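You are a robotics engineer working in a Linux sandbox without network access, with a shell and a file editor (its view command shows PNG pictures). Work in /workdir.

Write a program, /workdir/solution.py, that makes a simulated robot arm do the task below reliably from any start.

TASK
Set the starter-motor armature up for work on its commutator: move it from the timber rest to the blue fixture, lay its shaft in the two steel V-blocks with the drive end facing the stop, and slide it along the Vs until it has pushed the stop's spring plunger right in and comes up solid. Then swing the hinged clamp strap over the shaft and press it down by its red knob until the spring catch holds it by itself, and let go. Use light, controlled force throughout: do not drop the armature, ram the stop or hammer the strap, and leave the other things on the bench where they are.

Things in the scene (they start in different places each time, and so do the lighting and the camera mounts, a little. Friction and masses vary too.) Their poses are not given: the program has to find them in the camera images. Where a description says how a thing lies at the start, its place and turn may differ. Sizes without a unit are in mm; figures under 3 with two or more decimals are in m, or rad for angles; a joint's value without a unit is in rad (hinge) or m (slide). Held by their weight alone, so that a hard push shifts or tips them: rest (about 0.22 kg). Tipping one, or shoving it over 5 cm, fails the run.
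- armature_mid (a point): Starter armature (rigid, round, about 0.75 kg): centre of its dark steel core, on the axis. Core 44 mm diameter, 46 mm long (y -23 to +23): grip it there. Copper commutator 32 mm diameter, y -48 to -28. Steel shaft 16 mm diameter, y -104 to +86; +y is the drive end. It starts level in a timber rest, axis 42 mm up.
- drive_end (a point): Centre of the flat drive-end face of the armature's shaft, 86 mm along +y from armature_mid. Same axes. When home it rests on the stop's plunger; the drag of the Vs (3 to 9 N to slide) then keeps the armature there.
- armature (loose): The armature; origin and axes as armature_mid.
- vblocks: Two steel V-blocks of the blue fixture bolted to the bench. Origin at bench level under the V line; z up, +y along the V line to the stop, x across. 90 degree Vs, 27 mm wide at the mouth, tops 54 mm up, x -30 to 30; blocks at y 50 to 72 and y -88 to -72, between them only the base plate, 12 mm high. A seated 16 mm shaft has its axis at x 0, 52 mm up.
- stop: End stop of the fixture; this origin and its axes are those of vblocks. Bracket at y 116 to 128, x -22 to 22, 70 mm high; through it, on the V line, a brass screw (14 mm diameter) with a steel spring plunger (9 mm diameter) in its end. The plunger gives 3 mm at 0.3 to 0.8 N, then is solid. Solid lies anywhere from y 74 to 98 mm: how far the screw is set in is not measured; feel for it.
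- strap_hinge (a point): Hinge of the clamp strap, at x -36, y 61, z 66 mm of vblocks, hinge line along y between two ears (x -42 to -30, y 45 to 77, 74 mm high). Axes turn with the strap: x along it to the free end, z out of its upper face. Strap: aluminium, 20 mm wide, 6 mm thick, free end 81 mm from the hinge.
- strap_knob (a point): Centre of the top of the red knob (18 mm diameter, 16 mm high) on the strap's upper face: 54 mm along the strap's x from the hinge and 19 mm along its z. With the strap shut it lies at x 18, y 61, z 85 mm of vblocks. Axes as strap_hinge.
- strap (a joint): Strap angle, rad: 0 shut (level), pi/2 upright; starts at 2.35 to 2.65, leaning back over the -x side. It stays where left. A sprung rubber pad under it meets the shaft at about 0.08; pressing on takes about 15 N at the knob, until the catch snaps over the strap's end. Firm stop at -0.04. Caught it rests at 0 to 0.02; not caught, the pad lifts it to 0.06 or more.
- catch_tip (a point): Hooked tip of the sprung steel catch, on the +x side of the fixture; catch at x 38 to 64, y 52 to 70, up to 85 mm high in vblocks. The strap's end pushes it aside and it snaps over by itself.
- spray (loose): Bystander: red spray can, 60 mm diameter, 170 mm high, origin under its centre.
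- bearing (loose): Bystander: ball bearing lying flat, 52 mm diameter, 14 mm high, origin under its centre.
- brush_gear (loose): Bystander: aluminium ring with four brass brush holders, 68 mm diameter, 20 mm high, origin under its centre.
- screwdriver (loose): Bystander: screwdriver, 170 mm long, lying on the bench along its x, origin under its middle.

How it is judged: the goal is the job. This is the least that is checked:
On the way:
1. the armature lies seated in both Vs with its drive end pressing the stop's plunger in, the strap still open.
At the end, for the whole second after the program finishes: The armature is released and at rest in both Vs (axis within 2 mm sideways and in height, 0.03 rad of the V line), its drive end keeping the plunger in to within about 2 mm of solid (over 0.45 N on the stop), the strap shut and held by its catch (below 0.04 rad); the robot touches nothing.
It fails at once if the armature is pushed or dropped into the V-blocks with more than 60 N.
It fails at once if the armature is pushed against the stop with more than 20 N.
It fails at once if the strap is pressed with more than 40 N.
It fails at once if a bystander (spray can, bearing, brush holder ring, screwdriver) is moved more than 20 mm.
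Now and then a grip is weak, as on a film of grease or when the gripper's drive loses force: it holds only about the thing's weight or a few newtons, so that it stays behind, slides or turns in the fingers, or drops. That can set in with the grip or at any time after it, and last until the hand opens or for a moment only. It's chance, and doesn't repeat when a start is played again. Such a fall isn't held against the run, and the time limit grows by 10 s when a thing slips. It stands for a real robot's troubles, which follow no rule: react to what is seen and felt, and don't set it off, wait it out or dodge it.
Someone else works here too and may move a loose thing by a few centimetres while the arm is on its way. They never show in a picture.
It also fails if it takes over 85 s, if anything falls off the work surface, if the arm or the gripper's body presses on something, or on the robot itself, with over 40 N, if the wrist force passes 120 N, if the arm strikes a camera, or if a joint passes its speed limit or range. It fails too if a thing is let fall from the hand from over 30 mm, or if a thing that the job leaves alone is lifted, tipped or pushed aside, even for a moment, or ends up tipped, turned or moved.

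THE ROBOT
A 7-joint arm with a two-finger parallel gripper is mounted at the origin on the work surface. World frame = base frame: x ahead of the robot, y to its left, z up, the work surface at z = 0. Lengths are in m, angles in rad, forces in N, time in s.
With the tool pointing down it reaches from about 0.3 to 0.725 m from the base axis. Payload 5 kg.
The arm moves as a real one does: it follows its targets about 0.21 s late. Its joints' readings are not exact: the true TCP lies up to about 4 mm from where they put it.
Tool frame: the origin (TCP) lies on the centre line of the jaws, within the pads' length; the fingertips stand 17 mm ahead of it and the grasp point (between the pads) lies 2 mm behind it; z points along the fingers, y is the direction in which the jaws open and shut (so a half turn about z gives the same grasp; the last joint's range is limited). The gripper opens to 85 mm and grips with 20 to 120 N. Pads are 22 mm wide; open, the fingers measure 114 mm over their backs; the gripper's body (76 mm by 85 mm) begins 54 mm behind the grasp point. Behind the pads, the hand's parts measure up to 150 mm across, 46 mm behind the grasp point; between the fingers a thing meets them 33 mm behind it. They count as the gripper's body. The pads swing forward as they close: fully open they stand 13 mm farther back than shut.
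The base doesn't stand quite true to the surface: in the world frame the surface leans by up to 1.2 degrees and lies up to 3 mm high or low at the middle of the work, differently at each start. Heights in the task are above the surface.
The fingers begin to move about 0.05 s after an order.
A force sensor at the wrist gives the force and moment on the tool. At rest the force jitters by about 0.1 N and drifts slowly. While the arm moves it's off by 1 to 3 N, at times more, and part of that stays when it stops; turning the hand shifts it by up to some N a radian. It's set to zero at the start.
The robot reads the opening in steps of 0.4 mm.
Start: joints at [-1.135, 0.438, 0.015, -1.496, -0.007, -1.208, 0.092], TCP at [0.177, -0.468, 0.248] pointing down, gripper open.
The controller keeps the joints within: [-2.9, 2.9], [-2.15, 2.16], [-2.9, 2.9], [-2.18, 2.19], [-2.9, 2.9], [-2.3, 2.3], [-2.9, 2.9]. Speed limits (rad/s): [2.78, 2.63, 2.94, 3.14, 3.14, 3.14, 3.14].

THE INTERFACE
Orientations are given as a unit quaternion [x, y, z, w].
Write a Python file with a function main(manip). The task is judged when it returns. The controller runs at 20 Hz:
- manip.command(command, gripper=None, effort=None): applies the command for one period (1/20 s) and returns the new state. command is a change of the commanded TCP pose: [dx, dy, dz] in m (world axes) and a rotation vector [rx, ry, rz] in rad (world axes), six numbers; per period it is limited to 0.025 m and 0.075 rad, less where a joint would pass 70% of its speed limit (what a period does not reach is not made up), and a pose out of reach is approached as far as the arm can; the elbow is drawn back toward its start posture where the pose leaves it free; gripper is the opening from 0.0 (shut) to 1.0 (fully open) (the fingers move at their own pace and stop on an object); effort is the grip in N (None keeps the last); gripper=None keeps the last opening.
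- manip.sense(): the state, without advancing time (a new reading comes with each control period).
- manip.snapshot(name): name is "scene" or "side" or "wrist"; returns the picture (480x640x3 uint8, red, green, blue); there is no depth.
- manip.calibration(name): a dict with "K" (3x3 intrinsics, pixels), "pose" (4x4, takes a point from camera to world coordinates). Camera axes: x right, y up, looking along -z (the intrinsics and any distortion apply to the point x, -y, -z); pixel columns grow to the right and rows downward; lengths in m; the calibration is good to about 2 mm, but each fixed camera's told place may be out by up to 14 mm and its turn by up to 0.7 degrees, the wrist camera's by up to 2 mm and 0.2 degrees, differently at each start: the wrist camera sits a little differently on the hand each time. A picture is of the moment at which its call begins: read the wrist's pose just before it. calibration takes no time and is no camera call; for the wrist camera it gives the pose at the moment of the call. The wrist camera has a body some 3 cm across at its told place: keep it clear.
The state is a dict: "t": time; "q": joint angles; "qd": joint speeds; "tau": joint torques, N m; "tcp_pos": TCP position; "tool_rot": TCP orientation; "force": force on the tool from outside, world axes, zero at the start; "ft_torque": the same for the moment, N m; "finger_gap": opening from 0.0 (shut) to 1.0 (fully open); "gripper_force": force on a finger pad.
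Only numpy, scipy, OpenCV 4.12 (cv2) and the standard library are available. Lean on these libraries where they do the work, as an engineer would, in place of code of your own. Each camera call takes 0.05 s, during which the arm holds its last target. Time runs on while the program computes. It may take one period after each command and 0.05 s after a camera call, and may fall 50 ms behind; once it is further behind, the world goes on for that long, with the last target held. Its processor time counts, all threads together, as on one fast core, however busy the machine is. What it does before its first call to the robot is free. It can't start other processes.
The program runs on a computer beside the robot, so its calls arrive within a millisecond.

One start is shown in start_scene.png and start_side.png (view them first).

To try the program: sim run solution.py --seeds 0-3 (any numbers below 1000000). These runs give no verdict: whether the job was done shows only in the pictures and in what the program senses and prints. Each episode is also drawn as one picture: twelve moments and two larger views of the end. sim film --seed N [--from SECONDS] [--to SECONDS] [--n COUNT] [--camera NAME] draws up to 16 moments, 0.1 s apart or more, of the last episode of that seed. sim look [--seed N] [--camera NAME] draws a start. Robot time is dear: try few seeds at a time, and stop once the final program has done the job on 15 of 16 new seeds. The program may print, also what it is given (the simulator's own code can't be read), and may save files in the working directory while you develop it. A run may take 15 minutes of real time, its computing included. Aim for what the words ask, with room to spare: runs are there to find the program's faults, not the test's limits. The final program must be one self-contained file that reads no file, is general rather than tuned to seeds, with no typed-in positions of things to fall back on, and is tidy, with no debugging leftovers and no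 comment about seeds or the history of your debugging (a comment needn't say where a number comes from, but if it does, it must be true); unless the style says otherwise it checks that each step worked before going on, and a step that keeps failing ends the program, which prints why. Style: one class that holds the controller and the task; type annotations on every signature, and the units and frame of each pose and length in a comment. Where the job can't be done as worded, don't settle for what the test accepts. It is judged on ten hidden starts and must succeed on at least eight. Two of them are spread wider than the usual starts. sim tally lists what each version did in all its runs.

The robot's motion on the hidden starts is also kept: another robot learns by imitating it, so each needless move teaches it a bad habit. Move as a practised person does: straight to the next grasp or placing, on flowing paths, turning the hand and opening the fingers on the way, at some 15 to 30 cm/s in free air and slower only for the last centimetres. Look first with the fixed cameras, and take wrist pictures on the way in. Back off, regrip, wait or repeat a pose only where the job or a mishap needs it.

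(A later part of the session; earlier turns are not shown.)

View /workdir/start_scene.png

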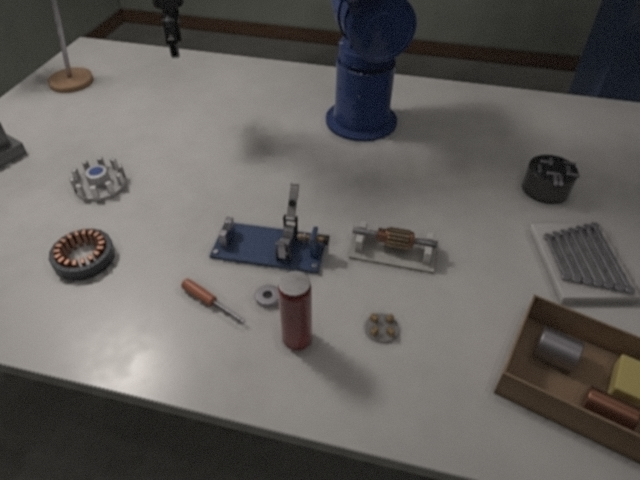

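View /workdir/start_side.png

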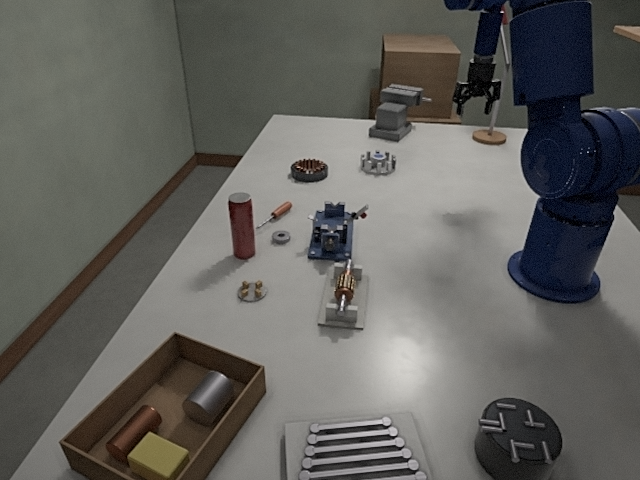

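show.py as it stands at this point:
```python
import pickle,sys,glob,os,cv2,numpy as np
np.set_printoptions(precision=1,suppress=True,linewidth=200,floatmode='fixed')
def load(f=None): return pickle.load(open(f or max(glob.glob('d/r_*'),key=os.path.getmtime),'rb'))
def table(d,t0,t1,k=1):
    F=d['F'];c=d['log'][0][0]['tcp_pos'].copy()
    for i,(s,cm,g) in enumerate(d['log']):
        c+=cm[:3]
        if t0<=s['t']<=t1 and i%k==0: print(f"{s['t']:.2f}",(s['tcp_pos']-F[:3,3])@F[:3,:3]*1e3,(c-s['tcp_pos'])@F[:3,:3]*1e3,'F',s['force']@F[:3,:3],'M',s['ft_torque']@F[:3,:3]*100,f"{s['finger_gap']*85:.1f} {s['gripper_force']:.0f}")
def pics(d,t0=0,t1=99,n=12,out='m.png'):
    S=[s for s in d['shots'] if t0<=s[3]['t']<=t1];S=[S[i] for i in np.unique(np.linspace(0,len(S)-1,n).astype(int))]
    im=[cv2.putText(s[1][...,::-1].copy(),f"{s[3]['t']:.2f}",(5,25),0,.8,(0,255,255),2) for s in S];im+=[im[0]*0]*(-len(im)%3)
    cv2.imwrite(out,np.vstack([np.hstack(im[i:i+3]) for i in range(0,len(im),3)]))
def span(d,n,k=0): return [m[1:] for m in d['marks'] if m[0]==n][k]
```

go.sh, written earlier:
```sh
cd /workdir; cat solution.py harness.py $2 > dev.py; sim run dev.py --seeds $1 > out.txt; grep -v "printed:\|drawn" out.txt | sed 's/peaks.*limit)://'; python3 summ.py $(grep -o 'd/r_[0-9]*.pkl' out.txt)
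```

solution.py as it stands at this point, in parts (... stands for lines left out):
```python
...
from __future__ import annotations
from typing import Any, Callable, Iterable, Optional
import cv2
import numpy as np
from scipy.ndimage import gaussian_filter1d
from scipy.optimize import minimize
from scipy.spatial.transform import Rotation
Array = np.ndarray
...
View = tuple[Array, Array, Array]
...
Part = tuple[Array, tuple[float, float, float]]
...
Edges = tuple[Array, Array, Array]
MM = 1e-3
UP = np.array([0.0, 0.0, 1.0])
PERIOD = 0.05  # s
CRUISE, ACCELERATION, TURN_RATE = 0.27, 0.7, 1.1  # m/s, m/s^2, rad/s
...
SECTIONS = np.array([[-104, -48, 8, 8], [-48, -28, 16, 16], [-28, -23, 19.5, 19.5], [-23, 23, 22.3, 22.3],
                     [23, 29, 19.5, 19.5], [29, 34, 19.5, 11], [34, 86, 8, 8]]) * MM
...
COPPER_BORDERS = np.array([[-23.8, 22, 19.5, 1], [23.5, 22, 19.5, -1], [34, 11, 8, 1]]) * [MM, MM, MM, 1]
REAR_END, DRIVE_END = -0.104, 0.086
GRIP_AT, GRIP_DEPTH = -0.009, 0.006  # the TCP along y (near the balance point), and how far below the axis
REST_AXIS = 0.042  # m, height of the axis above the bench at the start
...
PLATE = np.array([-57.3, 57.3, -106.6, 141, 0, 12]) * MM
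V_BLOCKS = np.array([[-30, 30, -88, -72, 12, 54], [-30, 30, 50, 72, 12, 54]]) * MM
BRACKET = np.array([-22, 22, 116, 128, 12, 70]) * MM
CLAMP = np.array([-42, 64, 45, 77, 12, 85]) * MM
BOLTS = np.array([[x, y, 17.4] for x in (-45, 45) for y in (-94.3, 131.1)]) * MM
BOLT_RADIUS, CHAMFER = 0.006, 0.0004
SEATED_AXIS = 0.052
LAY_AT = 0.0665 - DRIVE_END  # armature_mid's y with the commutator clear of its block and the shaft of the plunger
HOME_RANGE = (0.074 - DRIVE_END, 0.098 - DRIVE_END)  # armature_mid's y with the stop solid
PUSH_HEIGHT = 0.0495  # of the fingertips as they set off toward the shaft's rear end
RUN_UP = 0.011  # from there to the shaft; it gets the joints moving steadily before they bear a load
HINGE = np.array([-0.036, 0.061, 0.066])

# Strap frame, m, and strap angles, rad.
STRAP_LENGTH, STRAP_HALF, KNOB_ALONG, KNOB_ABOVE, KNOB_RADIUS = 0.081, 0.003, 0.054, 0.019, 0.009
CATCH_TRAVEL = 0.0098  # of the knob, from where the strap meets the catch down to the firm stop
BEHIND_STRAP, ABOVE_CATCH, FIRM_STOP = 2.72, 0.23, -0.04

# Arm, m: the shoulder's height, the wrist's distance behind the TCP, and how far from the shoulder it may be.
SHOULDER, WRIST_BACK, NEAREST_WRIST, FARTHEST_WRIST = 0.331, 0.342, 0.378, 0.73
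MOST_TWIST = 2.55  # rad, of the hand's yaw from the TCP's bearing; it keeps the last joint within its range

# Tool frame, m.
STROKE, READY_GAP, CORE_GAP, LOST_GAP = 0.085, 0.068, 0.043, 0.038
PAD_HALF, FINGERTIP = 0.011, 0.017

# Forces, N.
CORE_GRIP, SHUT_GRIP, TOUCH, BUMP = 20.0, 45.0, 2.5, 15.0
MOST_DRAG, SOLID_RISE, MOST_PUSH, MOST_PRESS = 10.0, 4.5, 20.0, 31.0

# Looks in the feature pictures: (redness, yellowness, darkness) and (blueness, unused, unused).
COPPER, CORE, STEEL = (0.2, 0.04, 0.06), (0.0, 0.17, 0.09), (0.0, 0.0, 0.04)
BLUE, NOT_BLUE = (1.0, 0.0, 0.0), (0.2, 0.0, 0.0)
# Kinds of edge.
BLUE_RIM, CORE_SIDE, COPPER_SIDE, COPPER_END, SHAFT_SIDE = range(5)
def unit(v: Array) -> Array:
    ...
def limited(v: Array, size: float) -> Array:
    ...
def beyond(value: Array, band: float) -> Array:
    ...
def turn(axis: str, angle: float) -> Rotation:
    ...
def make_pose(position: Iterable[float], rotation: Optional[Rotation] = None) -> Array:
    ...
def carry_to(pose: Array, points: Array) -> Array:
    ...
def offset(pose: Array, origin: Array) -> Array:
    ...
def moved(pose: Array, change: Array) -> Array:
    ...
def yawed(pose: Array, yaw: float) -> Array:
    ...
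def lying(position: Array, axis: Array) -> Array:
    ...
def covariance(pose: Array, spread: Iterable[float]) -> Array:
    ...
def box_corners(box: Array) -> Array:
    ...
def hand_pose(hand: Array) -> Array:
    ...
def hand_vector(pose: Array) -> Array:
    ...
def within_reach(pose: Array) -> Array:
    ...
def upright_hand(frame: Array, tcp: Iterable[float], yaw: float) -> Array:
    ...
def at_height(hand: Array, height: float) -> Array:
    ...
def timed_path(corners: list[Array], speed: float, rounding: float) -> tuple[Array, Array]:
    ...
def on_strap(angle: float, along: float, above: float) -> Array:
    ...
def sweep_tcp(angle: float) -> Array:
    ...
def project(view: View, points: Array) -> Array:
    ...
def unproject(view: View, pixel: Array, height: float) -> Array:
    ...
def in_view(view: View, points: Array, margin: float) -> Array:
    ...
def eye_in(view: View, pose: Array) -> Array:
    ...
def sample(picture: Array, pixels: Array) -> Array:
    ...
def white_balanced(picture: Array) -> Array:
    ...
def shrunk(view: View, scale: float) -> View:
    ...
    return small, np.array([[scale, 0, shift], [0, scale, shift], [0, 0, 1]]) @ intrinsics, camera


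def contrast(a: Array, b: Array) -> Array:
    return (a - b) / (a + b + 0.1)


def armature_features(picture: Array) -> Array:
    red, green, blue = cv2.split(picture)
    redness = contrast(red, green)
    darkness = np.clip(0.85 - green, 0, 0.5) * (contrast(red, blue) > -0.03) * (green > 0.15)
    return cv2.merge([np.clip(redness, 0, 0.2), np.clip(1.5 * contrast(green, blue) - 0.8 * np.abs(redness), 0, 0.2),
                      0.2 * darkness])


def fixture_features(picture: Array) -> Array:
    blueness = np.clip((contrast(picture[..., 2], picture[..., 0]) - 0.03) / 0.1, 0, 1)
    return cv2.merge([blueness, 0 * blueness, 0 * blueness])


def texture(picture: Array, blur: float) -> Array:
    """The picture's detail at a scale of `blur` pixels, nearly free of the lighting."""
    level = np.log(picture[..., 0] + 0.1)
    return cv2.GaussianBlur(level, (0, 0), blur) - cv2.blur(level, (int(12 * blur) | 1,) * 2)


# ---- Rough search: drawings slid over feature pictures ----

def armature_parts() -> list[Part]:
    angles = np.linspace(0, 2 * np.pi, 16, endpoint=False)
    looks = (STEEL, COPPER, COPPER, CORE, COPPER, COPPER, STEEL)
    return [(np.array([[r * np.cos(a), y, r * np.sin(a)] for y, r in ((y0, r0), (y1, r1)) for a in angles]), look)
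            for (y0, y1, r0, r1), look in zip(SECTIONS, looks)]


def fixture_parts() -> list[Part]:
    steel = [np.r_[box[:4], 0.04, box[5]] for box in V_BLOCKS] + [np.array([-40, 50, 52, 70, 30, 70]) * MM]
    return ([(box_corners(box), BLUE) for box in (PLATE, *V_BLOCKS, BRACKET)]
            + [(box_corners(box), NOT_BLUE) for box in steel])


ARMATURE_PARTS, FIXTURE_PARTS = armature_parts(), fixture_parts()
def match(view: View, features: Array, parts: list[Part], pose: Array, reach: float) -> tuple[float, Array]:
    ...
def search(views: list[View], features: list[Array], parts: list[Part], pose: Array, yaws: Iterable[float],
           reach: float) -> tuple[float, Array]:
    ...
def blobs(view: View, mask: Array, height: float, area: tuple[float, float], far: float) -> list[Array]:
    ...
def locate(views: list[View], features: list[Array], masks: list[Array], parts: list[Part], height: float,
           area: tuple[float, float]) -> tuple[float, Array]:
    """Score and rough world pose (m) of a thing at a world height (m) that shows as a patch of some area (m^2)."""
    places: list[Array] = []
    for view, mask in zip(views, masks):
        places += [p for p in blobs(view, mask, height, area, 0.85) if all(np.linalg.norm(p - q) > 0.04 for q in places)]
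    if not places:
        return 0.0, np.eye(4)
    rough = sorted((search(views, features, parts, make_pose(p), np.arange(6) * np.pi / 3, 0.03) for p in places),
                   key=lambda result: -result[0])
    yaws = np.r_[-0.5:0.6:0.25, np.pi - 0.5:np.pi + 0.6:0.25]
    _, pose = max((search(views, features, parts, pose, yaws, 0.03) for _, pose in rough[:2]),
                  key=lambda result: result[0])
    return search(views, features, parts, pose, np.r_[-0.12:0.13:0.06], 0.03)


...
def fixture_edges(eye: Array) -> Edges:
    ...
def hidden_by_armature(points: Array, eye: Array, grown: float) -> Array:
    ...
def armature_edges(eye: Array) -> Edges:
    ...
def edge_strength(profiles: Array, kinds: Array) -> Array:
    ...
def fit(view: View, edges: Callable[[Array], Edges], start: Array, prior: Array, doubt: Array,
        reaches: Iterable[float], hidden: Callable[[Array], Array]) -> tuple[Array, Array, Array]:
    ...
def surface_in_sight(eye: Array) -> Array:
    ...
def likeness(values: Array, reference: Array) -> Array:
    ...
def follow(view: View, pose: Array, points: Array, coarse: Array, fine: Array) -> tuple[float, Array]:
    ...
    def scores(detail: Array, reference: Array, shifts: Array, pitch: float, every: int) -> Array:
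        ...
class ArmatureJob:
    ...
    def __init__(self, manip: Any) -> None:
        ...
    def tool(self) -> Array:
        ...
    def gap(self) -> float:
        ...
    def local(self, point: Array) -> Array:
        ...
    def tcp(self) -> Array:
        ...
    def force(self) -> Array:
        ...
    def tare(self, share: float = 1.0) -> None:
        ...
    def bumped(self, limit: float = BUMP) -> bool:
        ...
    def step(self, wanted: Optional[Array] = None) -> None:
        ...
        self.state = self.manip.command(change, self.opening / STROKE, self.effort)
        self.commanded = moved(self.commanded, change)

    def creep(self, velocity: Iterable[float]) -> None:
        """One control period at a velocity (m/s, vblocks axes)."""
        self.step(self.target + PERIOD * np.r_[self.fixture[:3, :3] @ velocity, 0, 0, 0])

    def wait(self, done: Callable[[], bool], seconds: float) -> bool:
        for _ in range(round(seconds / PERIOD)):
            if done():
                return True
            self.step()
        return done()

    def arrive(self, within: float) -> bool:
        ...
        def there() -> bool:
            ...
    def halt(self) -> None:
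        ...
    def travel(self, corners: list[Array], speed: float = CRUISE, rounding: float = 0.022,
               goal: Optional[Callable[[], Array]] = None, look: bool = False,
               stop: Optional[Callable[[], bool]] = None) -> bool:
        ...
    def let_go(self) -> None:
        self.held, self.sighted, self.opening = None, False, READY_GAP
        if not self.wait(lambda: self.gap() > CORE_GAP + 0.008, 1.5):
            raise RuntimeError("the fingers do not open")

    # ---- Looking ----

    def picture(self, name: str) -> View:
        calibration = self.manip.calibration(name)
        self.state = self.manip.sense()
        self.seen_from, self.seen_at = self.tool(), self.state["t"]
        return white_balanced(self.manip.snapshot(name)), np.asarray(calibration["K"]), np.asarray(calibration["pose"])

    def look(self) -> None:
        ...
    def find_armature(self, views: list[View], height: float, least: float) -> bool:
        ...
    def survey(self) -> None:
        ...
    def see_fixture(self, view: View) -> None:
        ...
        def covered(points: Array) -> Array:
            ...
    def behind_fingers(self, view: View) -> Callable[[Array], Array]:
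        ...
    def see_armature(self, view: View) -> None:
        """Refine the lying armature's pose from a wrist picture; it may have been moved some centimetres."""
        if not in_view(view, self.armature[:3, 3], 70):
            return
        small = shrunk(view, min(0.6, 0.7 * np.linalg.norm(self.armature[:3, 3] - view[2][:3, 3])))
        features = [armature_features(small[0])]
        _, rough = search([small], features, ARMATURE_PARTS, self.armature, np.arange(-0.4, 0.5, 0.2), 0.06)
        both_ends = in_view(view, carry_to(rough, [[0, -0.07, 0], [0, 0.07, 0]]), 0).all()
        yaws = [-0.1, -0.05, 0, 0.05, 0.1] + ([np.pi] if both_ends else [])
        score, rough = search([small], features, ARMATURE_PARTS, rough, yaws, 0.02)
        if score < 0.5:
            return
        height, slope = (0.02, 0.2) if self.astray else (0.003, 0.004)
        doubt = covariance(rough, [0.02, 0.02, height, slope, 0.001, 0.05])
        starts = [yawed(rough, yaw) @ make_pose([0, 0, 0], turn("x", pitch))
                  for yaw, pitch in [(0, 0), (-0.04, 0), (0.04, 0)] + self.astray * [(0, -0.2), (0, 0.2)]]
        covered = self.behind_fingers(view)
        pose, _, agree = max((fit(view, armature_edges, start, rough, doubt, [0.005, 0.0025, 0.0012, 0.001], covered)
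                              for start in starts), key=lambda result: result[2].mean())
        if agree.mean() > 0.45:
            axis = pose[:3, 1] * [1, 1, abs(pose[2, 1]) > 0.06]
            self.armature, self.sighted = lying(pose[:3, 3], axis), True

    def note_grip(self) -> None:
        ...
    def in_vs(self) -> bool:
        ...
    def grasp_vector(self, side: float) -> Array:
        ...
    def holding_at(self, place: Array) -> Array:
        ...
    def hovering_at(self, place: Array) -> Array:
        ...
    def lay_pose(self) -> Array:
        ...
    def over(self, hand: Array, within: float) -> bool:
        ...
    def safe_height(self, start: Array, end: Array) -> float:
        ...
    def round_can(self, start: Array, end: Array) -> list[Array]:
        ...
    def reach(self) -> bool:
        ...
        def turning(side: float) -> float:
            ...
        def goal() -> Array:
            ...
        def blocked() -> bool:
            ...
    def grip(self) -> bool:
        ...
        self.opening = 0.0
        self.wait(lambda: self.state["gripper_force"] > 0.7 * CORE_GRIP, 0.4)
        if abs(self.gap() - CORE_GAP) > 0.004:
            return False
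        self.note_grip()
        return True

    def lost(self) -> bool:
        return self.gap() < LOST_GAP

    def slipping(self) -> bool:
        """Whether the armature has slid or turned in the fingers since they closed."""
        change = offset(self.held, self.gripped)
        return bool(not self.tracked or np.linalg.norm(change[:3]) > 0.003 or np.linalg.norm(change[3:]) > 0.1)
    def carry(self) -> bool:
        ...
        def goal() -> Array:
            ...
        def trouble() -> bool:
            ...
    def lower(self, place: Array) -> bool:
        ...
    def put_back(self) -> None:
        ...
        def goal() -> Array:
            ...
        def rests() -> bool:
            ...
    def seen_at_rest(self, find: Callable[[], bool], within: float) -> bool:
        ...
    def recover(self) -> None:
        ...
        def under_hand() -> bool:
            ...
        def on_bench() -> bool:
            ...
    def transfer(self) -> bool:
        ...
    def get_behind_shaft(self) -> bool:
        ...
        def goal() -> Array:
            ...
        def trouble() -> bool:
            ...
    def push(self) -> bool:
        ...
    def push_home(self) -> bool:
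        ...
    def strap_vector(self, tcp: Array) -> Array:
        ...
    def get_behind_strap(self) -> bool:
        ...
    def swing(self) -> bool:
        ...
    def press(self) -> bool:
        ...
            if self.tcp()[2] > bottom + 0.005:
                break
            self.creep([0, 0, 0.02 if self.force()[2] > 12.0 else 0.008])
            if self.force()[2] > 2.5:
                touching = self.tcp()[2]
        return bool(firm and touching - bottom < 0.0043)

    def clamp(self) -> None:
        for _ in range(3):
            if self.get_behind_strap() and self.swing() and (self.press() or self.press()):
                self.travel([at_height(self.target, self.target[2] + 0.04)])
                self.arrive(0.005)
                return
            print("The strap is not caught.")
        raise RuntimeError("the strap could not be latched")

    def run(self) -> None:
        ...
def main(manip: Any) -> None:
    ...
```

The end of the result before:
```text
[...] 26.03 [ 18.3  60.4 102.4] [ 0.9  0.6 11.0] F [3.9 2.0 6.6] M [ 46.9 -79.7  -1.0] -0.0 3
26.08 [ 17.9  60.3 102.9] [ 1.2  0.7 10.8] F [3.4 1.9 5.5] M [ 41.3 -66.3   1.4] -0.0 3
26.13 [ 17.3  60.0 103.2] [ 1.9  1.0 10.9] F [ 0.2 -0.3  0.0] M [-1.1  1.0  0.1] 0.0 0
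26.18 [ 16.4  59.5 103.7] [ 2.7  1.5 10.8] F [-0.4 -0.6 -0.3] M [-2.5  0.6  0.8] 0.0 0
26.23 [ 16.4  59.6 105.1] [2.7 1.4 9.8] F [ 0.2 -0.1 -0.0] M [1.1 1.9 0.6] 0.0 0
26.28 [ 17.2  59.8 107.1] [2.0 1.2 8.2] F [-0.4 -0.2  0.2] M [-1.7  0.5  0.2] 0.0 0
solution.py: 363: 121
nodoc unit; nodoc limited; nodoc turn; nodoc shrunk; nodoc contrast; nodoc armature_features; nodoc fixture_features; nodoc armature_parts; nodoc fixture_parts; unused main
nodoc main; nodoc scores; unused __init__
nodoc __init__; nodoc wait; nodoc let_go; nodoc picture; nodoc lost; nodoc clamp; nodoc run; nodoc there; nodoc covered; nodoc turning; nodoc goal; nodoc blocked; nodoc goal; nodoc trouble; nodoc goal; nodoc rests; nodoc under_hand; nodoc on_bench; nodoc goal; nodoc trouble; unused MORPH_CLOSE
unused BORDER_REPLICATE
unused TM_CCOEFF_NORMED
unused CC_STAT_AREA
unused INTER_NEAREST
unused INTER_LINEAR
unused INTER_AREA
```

```bash
cd /workdir && python3 - <<'E'
s=open('/workdir/solution.py').read()
def rep(a,b):
    global s
    assert s.count(a)==1,a
    s=s.replace(a,b)
rep("CATCH_TRAVEL = 0.0098  # of the knob,","CATCH_TRAVEL = 0.0109  # of the knob's rim,")
rep("""        places += [p for p in blobs(view, mask, height, area, 0.85) if all(np.linalg.norm(p - q) > 0.04 for q in places)]
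""","""        patches = blobs(view, mask, height, area, 0.85)
        places += [p for p in patches if all(np.linalg.norm(p - q) > 0.04 for q in places)]
""")
for sig,doc in [
("def armature_features(picture: Array) -> Array:\n","    \"\"\"Redness, yellowness and darkness of a picture.\"\"\"\n"),
("def fixture_features(picture: Array) -> Array:\n","    \"\"\"Blueness of a picture, in the first of three channels.\"\"\"\n"),
("def armature_parts() -> list[Part]:\n","    \"\"\"The armature's sections (m, armature frame).\"\"\"\n"),
("def fixture_parts() -> list[Part]:\n","    \"\"\"The fixture's blue and steel boxes (m, vblocks frame).\"\"\"\n"),
("def wait(self, done: Callable[[], bool], seconds: float) -> bool:\n","        \"\"\"Hold the target until `done`; False if the time runs out.\"\"\"\n"),
("def picture(self, name: str) -> View:\n","        \"\"\"A camera's view, its pose in the world (m).\"\"\"\n"),
("def lost(self) -> bool:\n","        \"\"\"Whether the fingers have closed past the core.\"\"\"\n"),
("def clamp(self) -> None:\n","        \"\"\"Shut and latch the strap, and lift the hand off it.\"\"\"\n"),
]: rep(sig,sig+doc)
rep("# Forces, N.\n","# Forces, N. The light grip on the core limits how hard the armature can be pressed against anything.\n")
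open('/workdir/solution.py','w').write(s)
E
awk 'length>120' solution.py; sim run solution.py --seeds 100-107
```

```text
seed 100: ran (27.14 s, 0.44 s of it while the program computed)
  peaks (forces smoothed over 0.04 s; joint_speed as a share of its limit): {'wrist_N': 19.84, 'joint_speed': 0.3}
  printed:
    The fingers missed the core.
    The armature is home and clamped.
seed 101: ran (22.29 s, 0.24 s of it while the program computed)
  peaks (forces smoothed over 0.04 s; joint_speed as a share of its limit): {'wrist_N': 18.5, 'joint_speed': 0.29}
  printed:
    The armature is home and clamped.
seed 102: ran (25.4 s, 0.25 s of it while the program computed)
  peaks (forces smoothed over 0.04 s; joint_speed as a share of its limit): {'wrist_N': 20.27, 'joint_speed': 0.35}
  printed:
    The armature is home and clamped.
seed 103: ran (25.17 s, 0.32 s of it while the program computed)
  peaks (forces smoothed over 0.04 s; joint_speed as a share of its limit): {'wrist_N': 20.32, 'joint_speed': 0.31}
  printed:
    The armature is home and clamped.
seed 104: ran (26.51 s, 0.26 s of it while the program computed)
  peaks (forces smoothed over 0.04 s; joint_speed as a share of its limit): {'wrist_N': 27.27, 'joint_speed': 0.3}
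  printed:
    The armature is home and clamped.
seed 105: ran (24.62 s, 0.32 s of it while the program computed)
  peaks (forces smoothed over 0.04 s; joint_speed as a share of its limit): {'wrist_N': 20.76, 'joint_speed': 0.3}
  printed:
    The armature is home and clamped.
seed 106: ran (22.77 s, 0.32 s of it while the program computed)
  peaks (forces smoothed over 0.04 s; joint_speed as a share of its limit): {'wrist_N': 20.37, 'joint_speed': 0.3}
  printed:
    The armature is home and clamped.
seed 107: ran (24.42 s, 0.27 s of it while the program computed)
  peaks (forces smoothed over 0.04 s; joint_speed as a share of its limit): {'wrist_N': 17.48, 'joint_speed': 0.34}
  printed:
    The armature is home and clamped.
seed 100 drawn, picture: /workdir/pics/film_49_100.png
seed 101 drawn, picture: /workdir/pics/film_49_101.png
seed 102 drawn, picture: /workdir/pics/film_49_102.png
seed 103 drawn, picture: /workdir/pics/film_49_103.png
seed 104 drawn, picture: /workdir/pics/film_49_104.png
seed 105 drawn, picture: /workdir/pics/film_49_105.png
seed 106 drawn, picture: /workdir/pics/film_49_106.png
seed 107 drawn, picture: /workdir/pics/film_49_107.png
8 run
```

```bash
cd /workdir && sim film --seed 100 --from 2 --to 6.5 --n 16 --camera wrist
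```

View /workdir/pics/film_49_100.png

```text
picture: /workdir/pics/part_3_100.png
```

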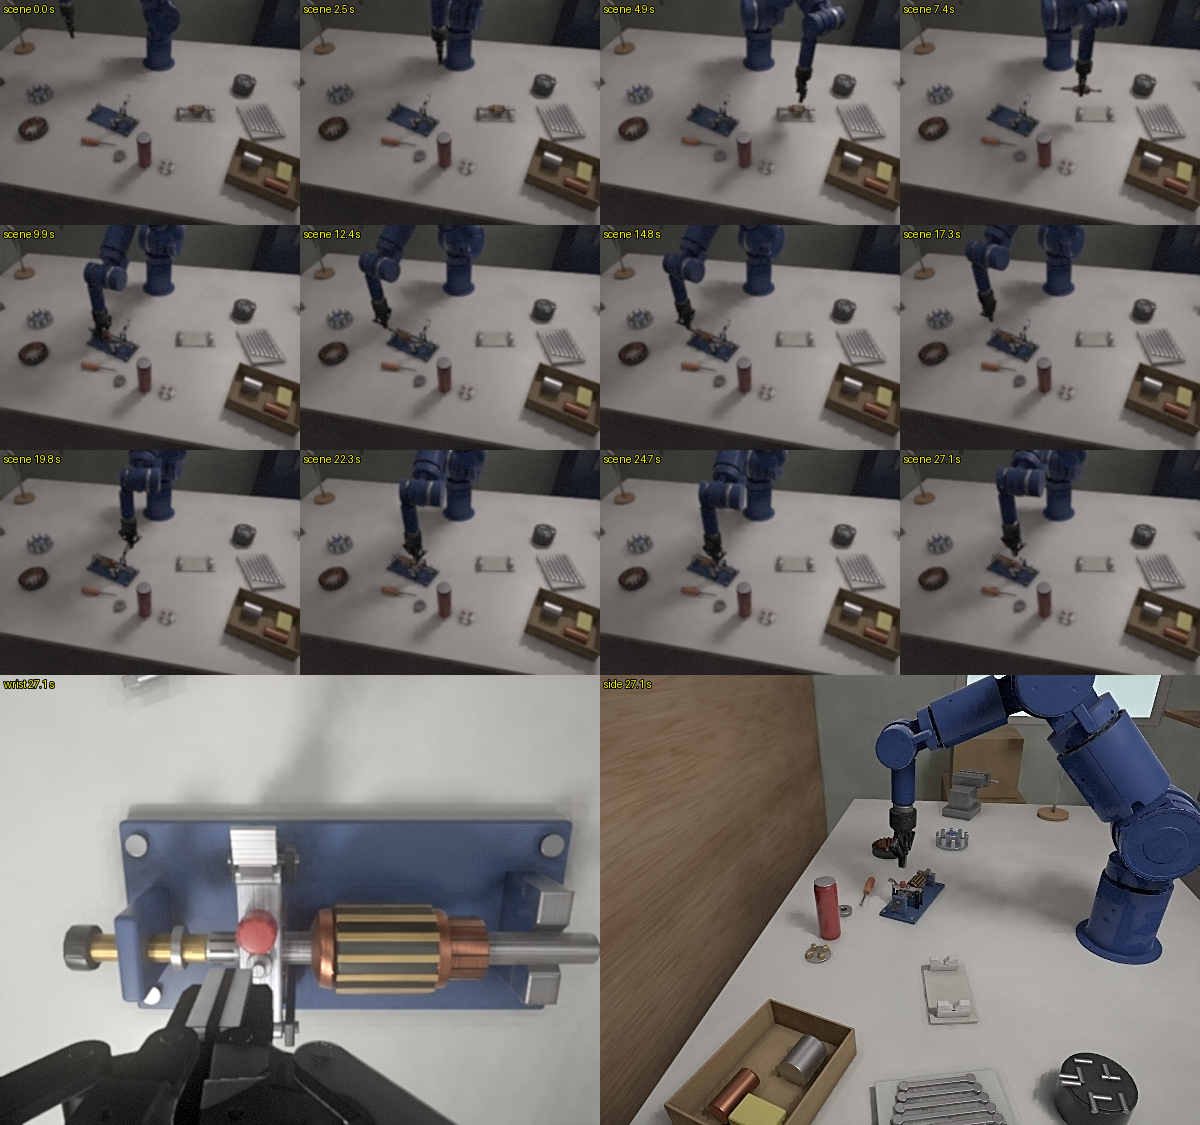

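View /workdir/pics/part_3_100.png

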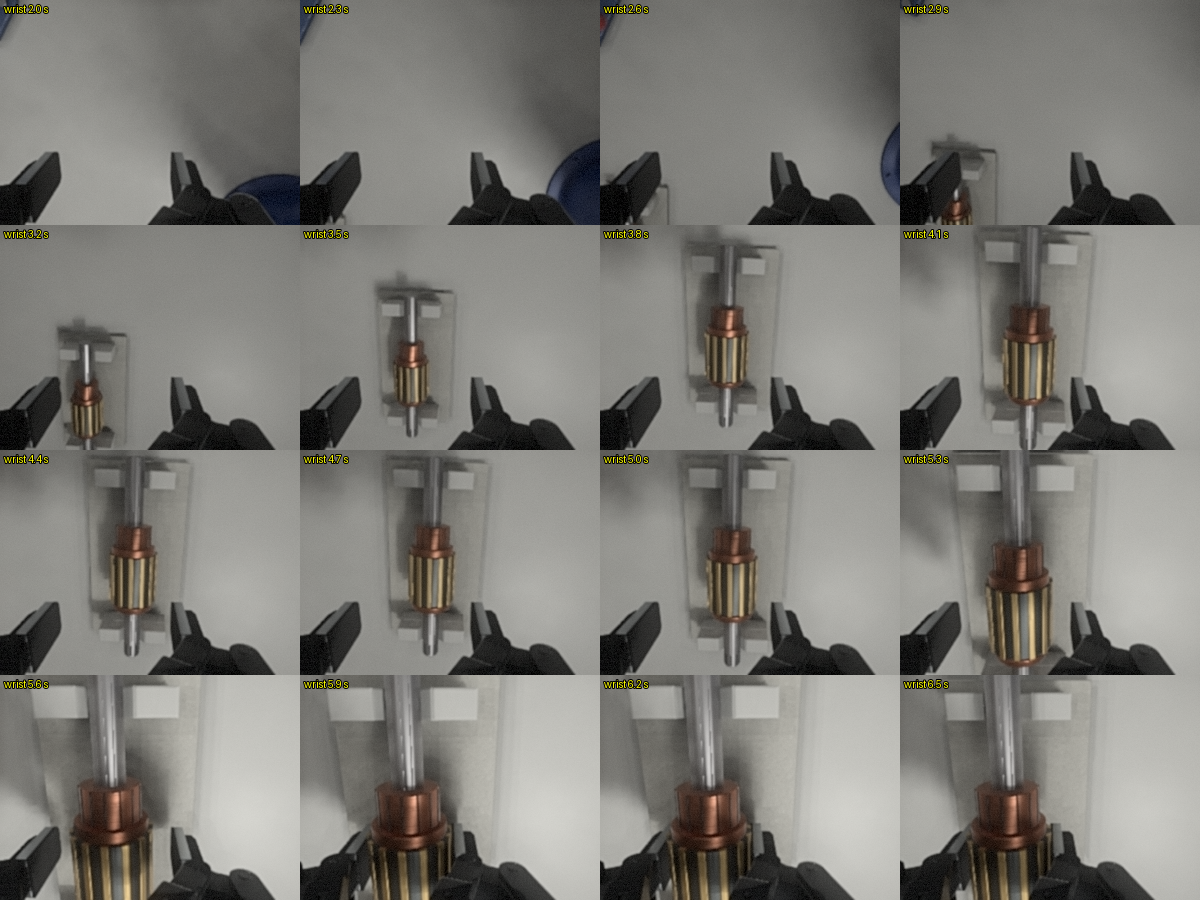

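```bash
cd /workdir && cat > f.py <<'E'
def _t(j):
    j.reach();raise RuntimeError('end')
ArmatureJob.transfer=_t
E
bash go.sh 100 f.py 2>&1 | tail -5; cat > q3.py <<'E'
from show import *
import solution as S
d=load(sys.argv[1] if len(sys.argv)>1 else None);print(d['tr'])
class M:
    def sense(s):return d['log'][0][0]
j=S.ArmatureJob(M())
f0,s0=S.fit,S.search
def fit(*a):
    o=f0(*a);print('    fit',S.offset(o[0],np.eye(4))*1e3,o[2].sum(),round(o[2].mean(),2));return o
def search(*a):
    o=s0(*a);print('    search',round(o[0],2),S.offset(o[1],np.eye(4))*1e3);return o
S.fit,S.search=fit,search
for n,im,c,st,held,arm,fx in d['shots']:
    if n!='wrist':continue
    v=(S.white_balanced(im),np.array(c['K']),np.array(c['pose']));j.armature=arm;print(f"{st['t']:.2f}",S.offset(arm,np.eye(4))*1e3,st['tcp_pos']*1e3);j.see_armature(v)
E
python3 q3.py
```

```text
    survey@0.0(0N) reach@0.3(3N)
    d/r_5844629623.pkl
1 run
d/r_5844629623.pkl fix [ 565.6 -155.9] cans [array([779.8,  97.2,  85.0])]
   IndexError('list index out of range')
['3.39 arm [453.3 277.3  41.8   0.0   0.0 164.3] rel [-239.2  378.3   41.8    0.0    0.0  474.3]', '3.69 arm [451.1 276.3  39.4   0.0   0.0 153.2] rel [-240.9  376.7   39.4    0.0    0.0  463.2]', '3.99 arm [450.8 275.3  35.6   0.0   0.0 151.9] rel [-240.9  375.6   35.6    0.0    0.0  461.9]', '4.29 arm [451.4 275.7  36.0   0.0   0.0 143.4] rel [-240.4  376.2   36.0    0.0    0.0  453.4]']
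0.39 [456.2 280.5  42.0   0.0   0.0 190.0] [ 176.4 -467.5  247.8]
0.69 [456.2 280.5  42.0   0.0   0.0 190.0] [ 180.4 -459.7  246.2]
0.99 [456.2 280.5  42.0   0.0   0.0 190.0] [ 198.1 -411.7  244.5]
1.29 [456.2 280.5  42.0   0.0   0.0 190.0] [ 226.5 -339.5  240.7]
1.59 [456.2 280.5  42.0   0.0   0.0 190.0] [ 252.2 -265.3  236.2]
1.89 [456.2 280.5  42.0   0.0   0.0 190.0] [ 282.0 -189.4  231.3]
2.19 [456.2 280.5  42.0   0.0   0.0 190.0] [ 310.9 -114.7  226.8]
2.49 [456.2 280.5  42.0   0.0   0.0 190.0] [337.6 -40.2 223.7]
2.79 [456.2 280.5  42.0   0.0   0.0 190.0] [366.2  34.0 219.1]
3.09 [456.2 280.5  42.0   0.0   0.0 190.0] [398.3 110.0 215.1]
3.39 [456.2 280.5  42.0   0.0   0.0 190.0] [427.2 184.2 205.6]
    search 0.76 [451.5 276.6  42.0   0.0   0.0 190.0]
    search 0.76 [451.5 276.6  42.0   0.0   0.0 140.0]
    fit [453.3 277.3  41.8  -0.0  -0.0 164.3] 77 0.48
    fit [452.9 275.4  41.2  -0.0  -0.0  92.2] 55 0.35
    fit [453.3 277.1  42.2  -0.1  -0.0 168.8] 75 0.47
3.69 [453.3 277.3  41.8   0.0   0.0 164.3] [445.2 244.6 166.2]
    search 0.75 [451.1 274.0  41.8   0.0   0.0 164.3]
    search 0.74 [451.1 274.0  41.8   0.0   0.0 164.3]
    fit [451.1 276.3  39.4  -0.2  -0.0 153.2] 90 0.54
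    fit [451.8 276.6  38.9  -0.1  -0.0 144.5] 64 0.38
    fit [452.3 276.5  40.2  -0.1  -0.0 172.8] 63 0.38
3.99 [451.1 276.3  39.4   0.0   0.0 153.2] [455.1 270.9 108.3]
    search 0.73 [451.5 273.4  39.4   0.0   0.0 153.2]
    search 0.73 [451.5 273.4  39.4   0.0   0.0 153.2]
    fit [450.8 275.2  35.7   0.1   0.0 152.1] 79 0.51
    fit [450.8 275.3  35.6   0.0   0.0 151.9] 81 0.53
    fit [451.4 275.3  36.5  -0.1  -0.0 160.2] 74 0.48
4.29 [450.8 275.3  35.6   0.0   0.0 151.9] [452.8 270.1  55.7]
    search 0.76 [450.8 275.3  35.6   0.0   0.0 151.9]
    search 0.76 [450.8 275.3  35.6   0.0   0.0 151.9]
    fit [451.4 275.7  36.0  -0.2  -0.0 143.4] 84 0.7
    fit [450.7 275.2  36.3  -0.0   0.0 100.0] 53 0.44
    fit [451.4 275.7  36.0  -0.1  -0.0 143.4] 81 0.68
```

```bash
cd /workdir && python3 - <<'E'
s=open('solution.py').read()
a="        if agree.mean() > 0.45:\n"
assert s.count(a)==1
s=s.replace(a,"        if agree.mean() > (0.33 if score > 0.65 and not self.sighted else 0.45):  # a blurred first sight will do\n")
open('solution.py','w').write(s)
E
cat > ends.py <<'E'
import sys,glob,os,cv2,numpy as np
out=[]
for s in sys.argv[1:]:
    im=cv2.imread(max(glob.glob(f'pics/film_*_{s}.png'),key=os.path.getmtime))[675+90:675+390,:600]
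    out.append(cv2.putText(cv2.resize(im,None,fx=1.5,fy=1.5,interpolation=cv2.INTER_CUBIC),s,(5,30),0,1,(0,0,255),2))
out+=[out[0]*0]*(len(out)%2);cv2.imwrite('m.png',np.vstack([np.hstack(out[i:i+2]) for i in range(0,len(out),2)]))
E
python3 ends.py 100 101 102 103 104 105 106 107
```

View /workdir/m.png

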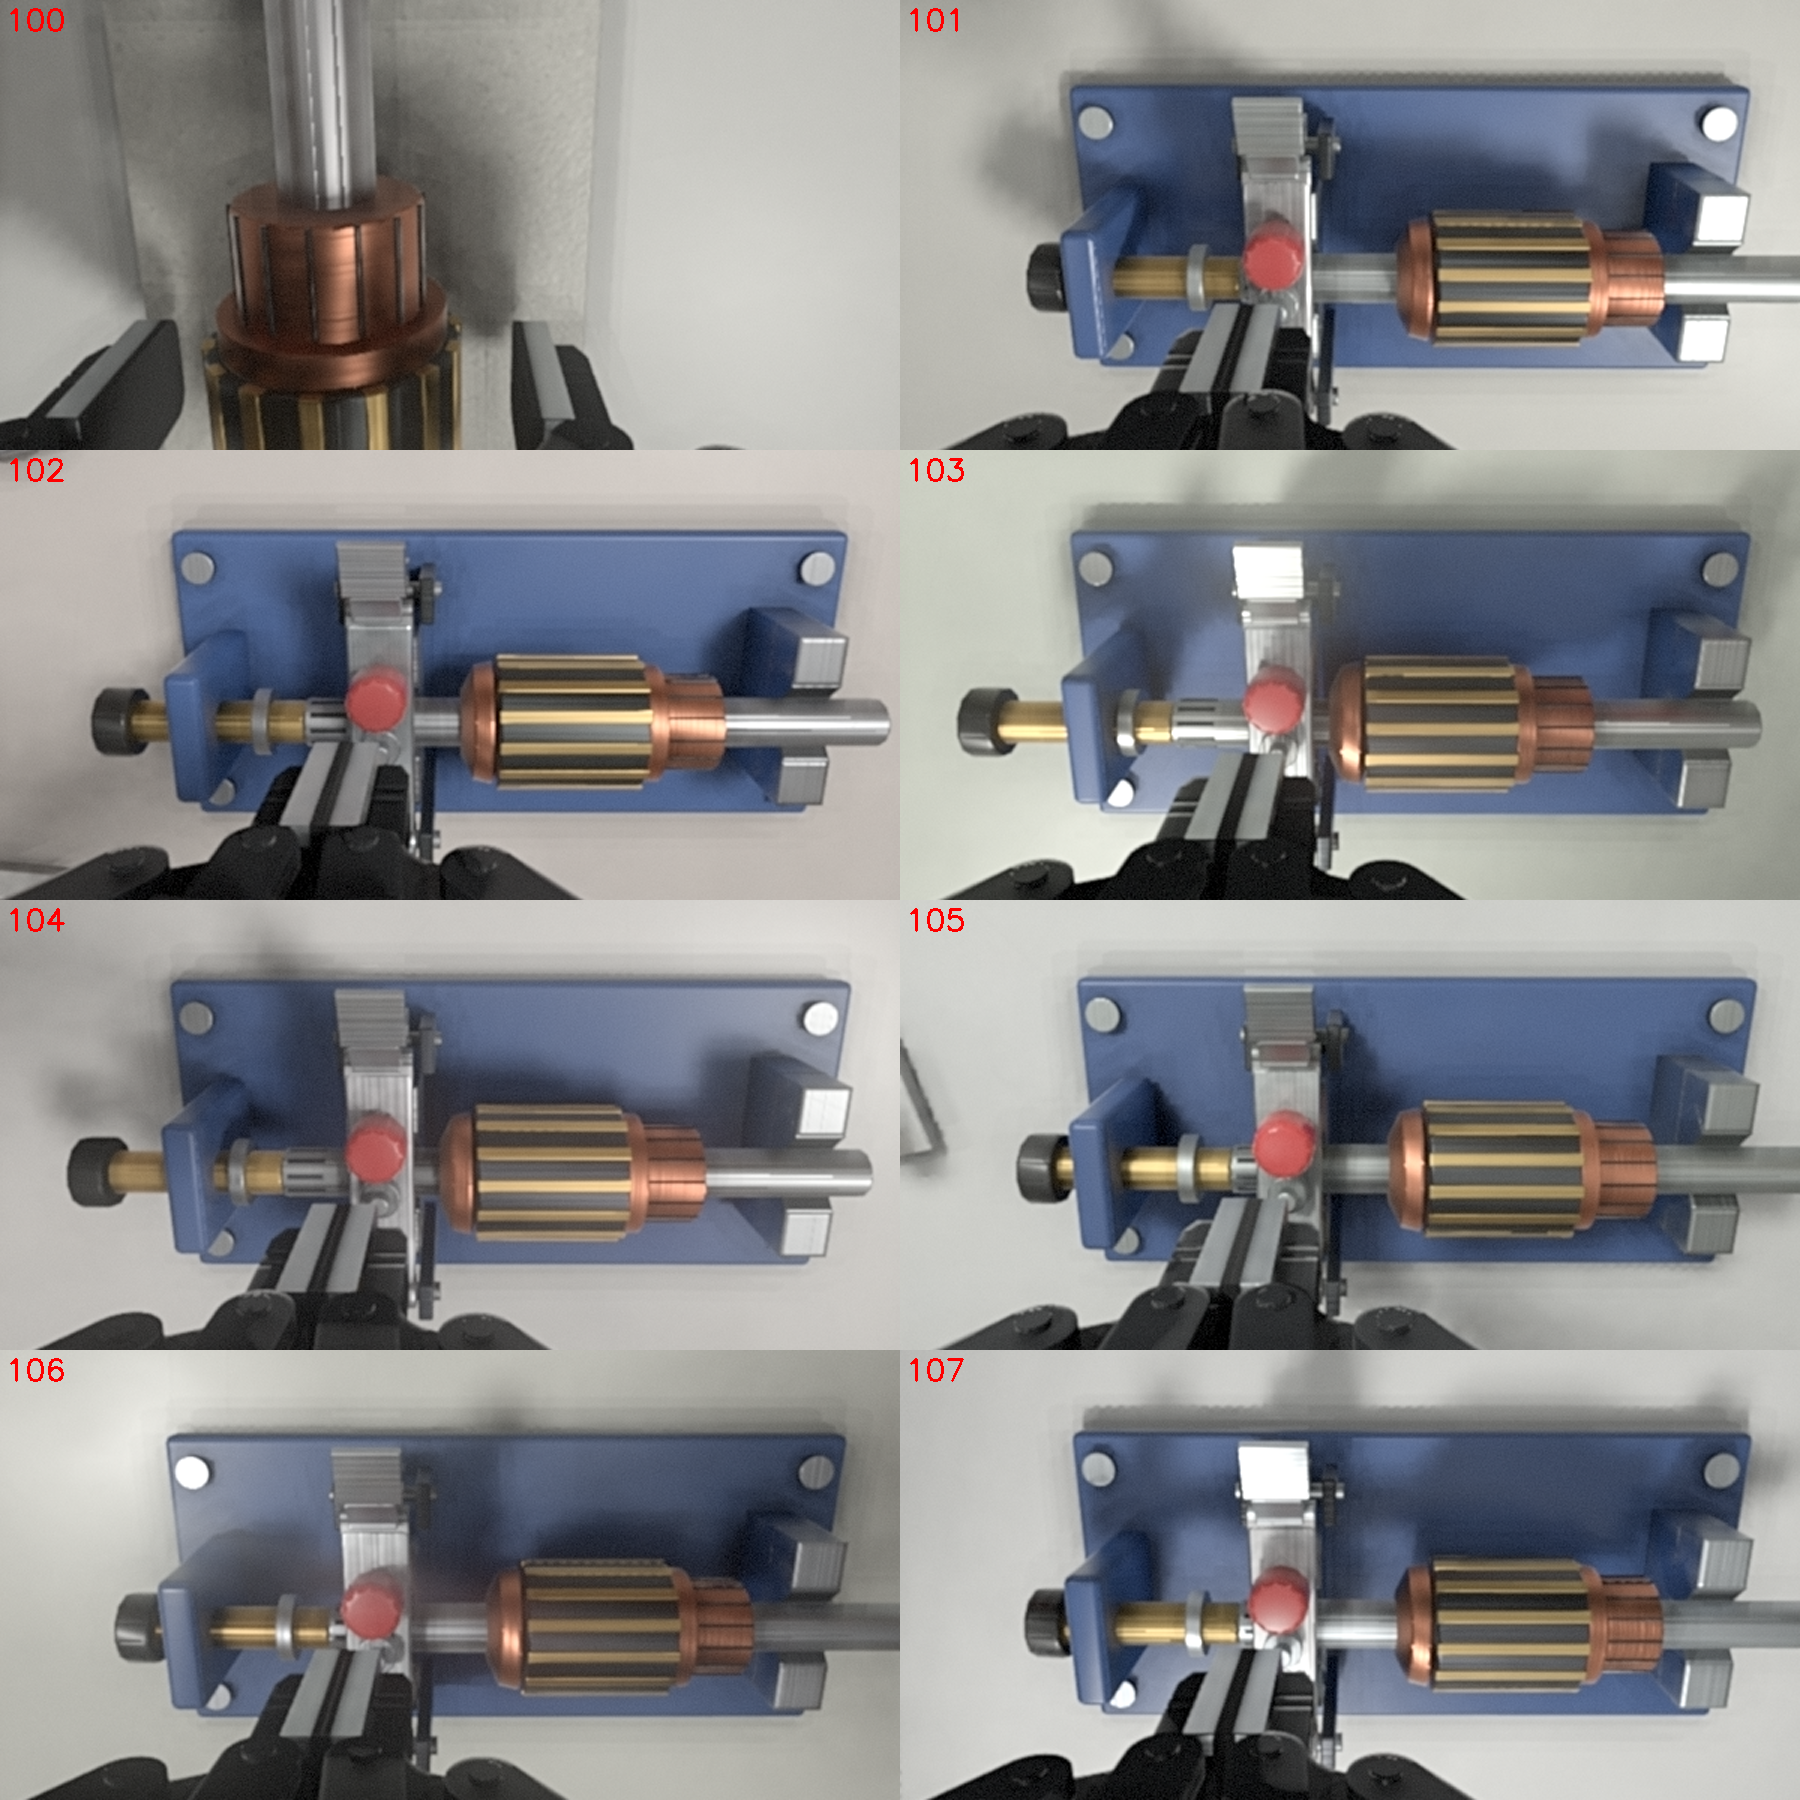

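```bash
cd /workdir && sim run solution.py --seeds 200-207 | grep -v "printed:\|drawn" | sed 's/peaks.*limit)://'; python3 ends.py 200 201 202 203 204 205 206 207
```

View /workdir/m.png

```text
seed 200: ran (27.71 s, 0.26 s of it while the program computed)
   {'wrist_N': 19.27, 'joint_speed': 0.31}
    The armature is home and clamped.
seed 201: ran (38.03 s, 1.18 s of it while the program computed)
   {'wrist_N': 27.94, 'joint_speed': 0.32}
    The armature is not seated in the Vs.
    The armature is not seated in the Vs.
    The armature is not seated in the Vs.
    The armature is not seated in the Vs.
    The armature is not seated in the Vs.
    The armature is not seated in the Vs.
    Stopped: the armature could not be brought home.
seed 202: ran (24.87 s, 0.33 s of it while the program computed)
   {'wrist_N': 29.97, 'joint_speed': 0.32}
    The armature is home and clamped.
seed 203: ran (27.17 s, 0.33 s of it while the program computed)
   {'wrist_N': 25.76, 'joint_speed': 0.33}
    The armature is home and clamped.
seed 204: ran (24.84 s, 0.24 s of it while the program computed)
   {'wrist_N': 18.91, 'joint_speed': 0.3}
    The armature is home and clamped.
seed 205: ran (27.72 s, 0.23 s of it while the program computed)
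   {'wrist_N': 20.19, 'joint_speed': 0.32}
    The armature is home and clamped.
seed 206: ran (23.08 s, 0.23 s of it while the program computed)
   {'wrist_N': 20.6, 'joint_speed': 0.31}
    The armature is home and clamped.
seed 207: ran (26.1 s, 0.2 s of it while the program computed)
   {'wrist_N': 18.94, 'joint_speed': 0.34}
    The armature is home and clamped.
8 run
```

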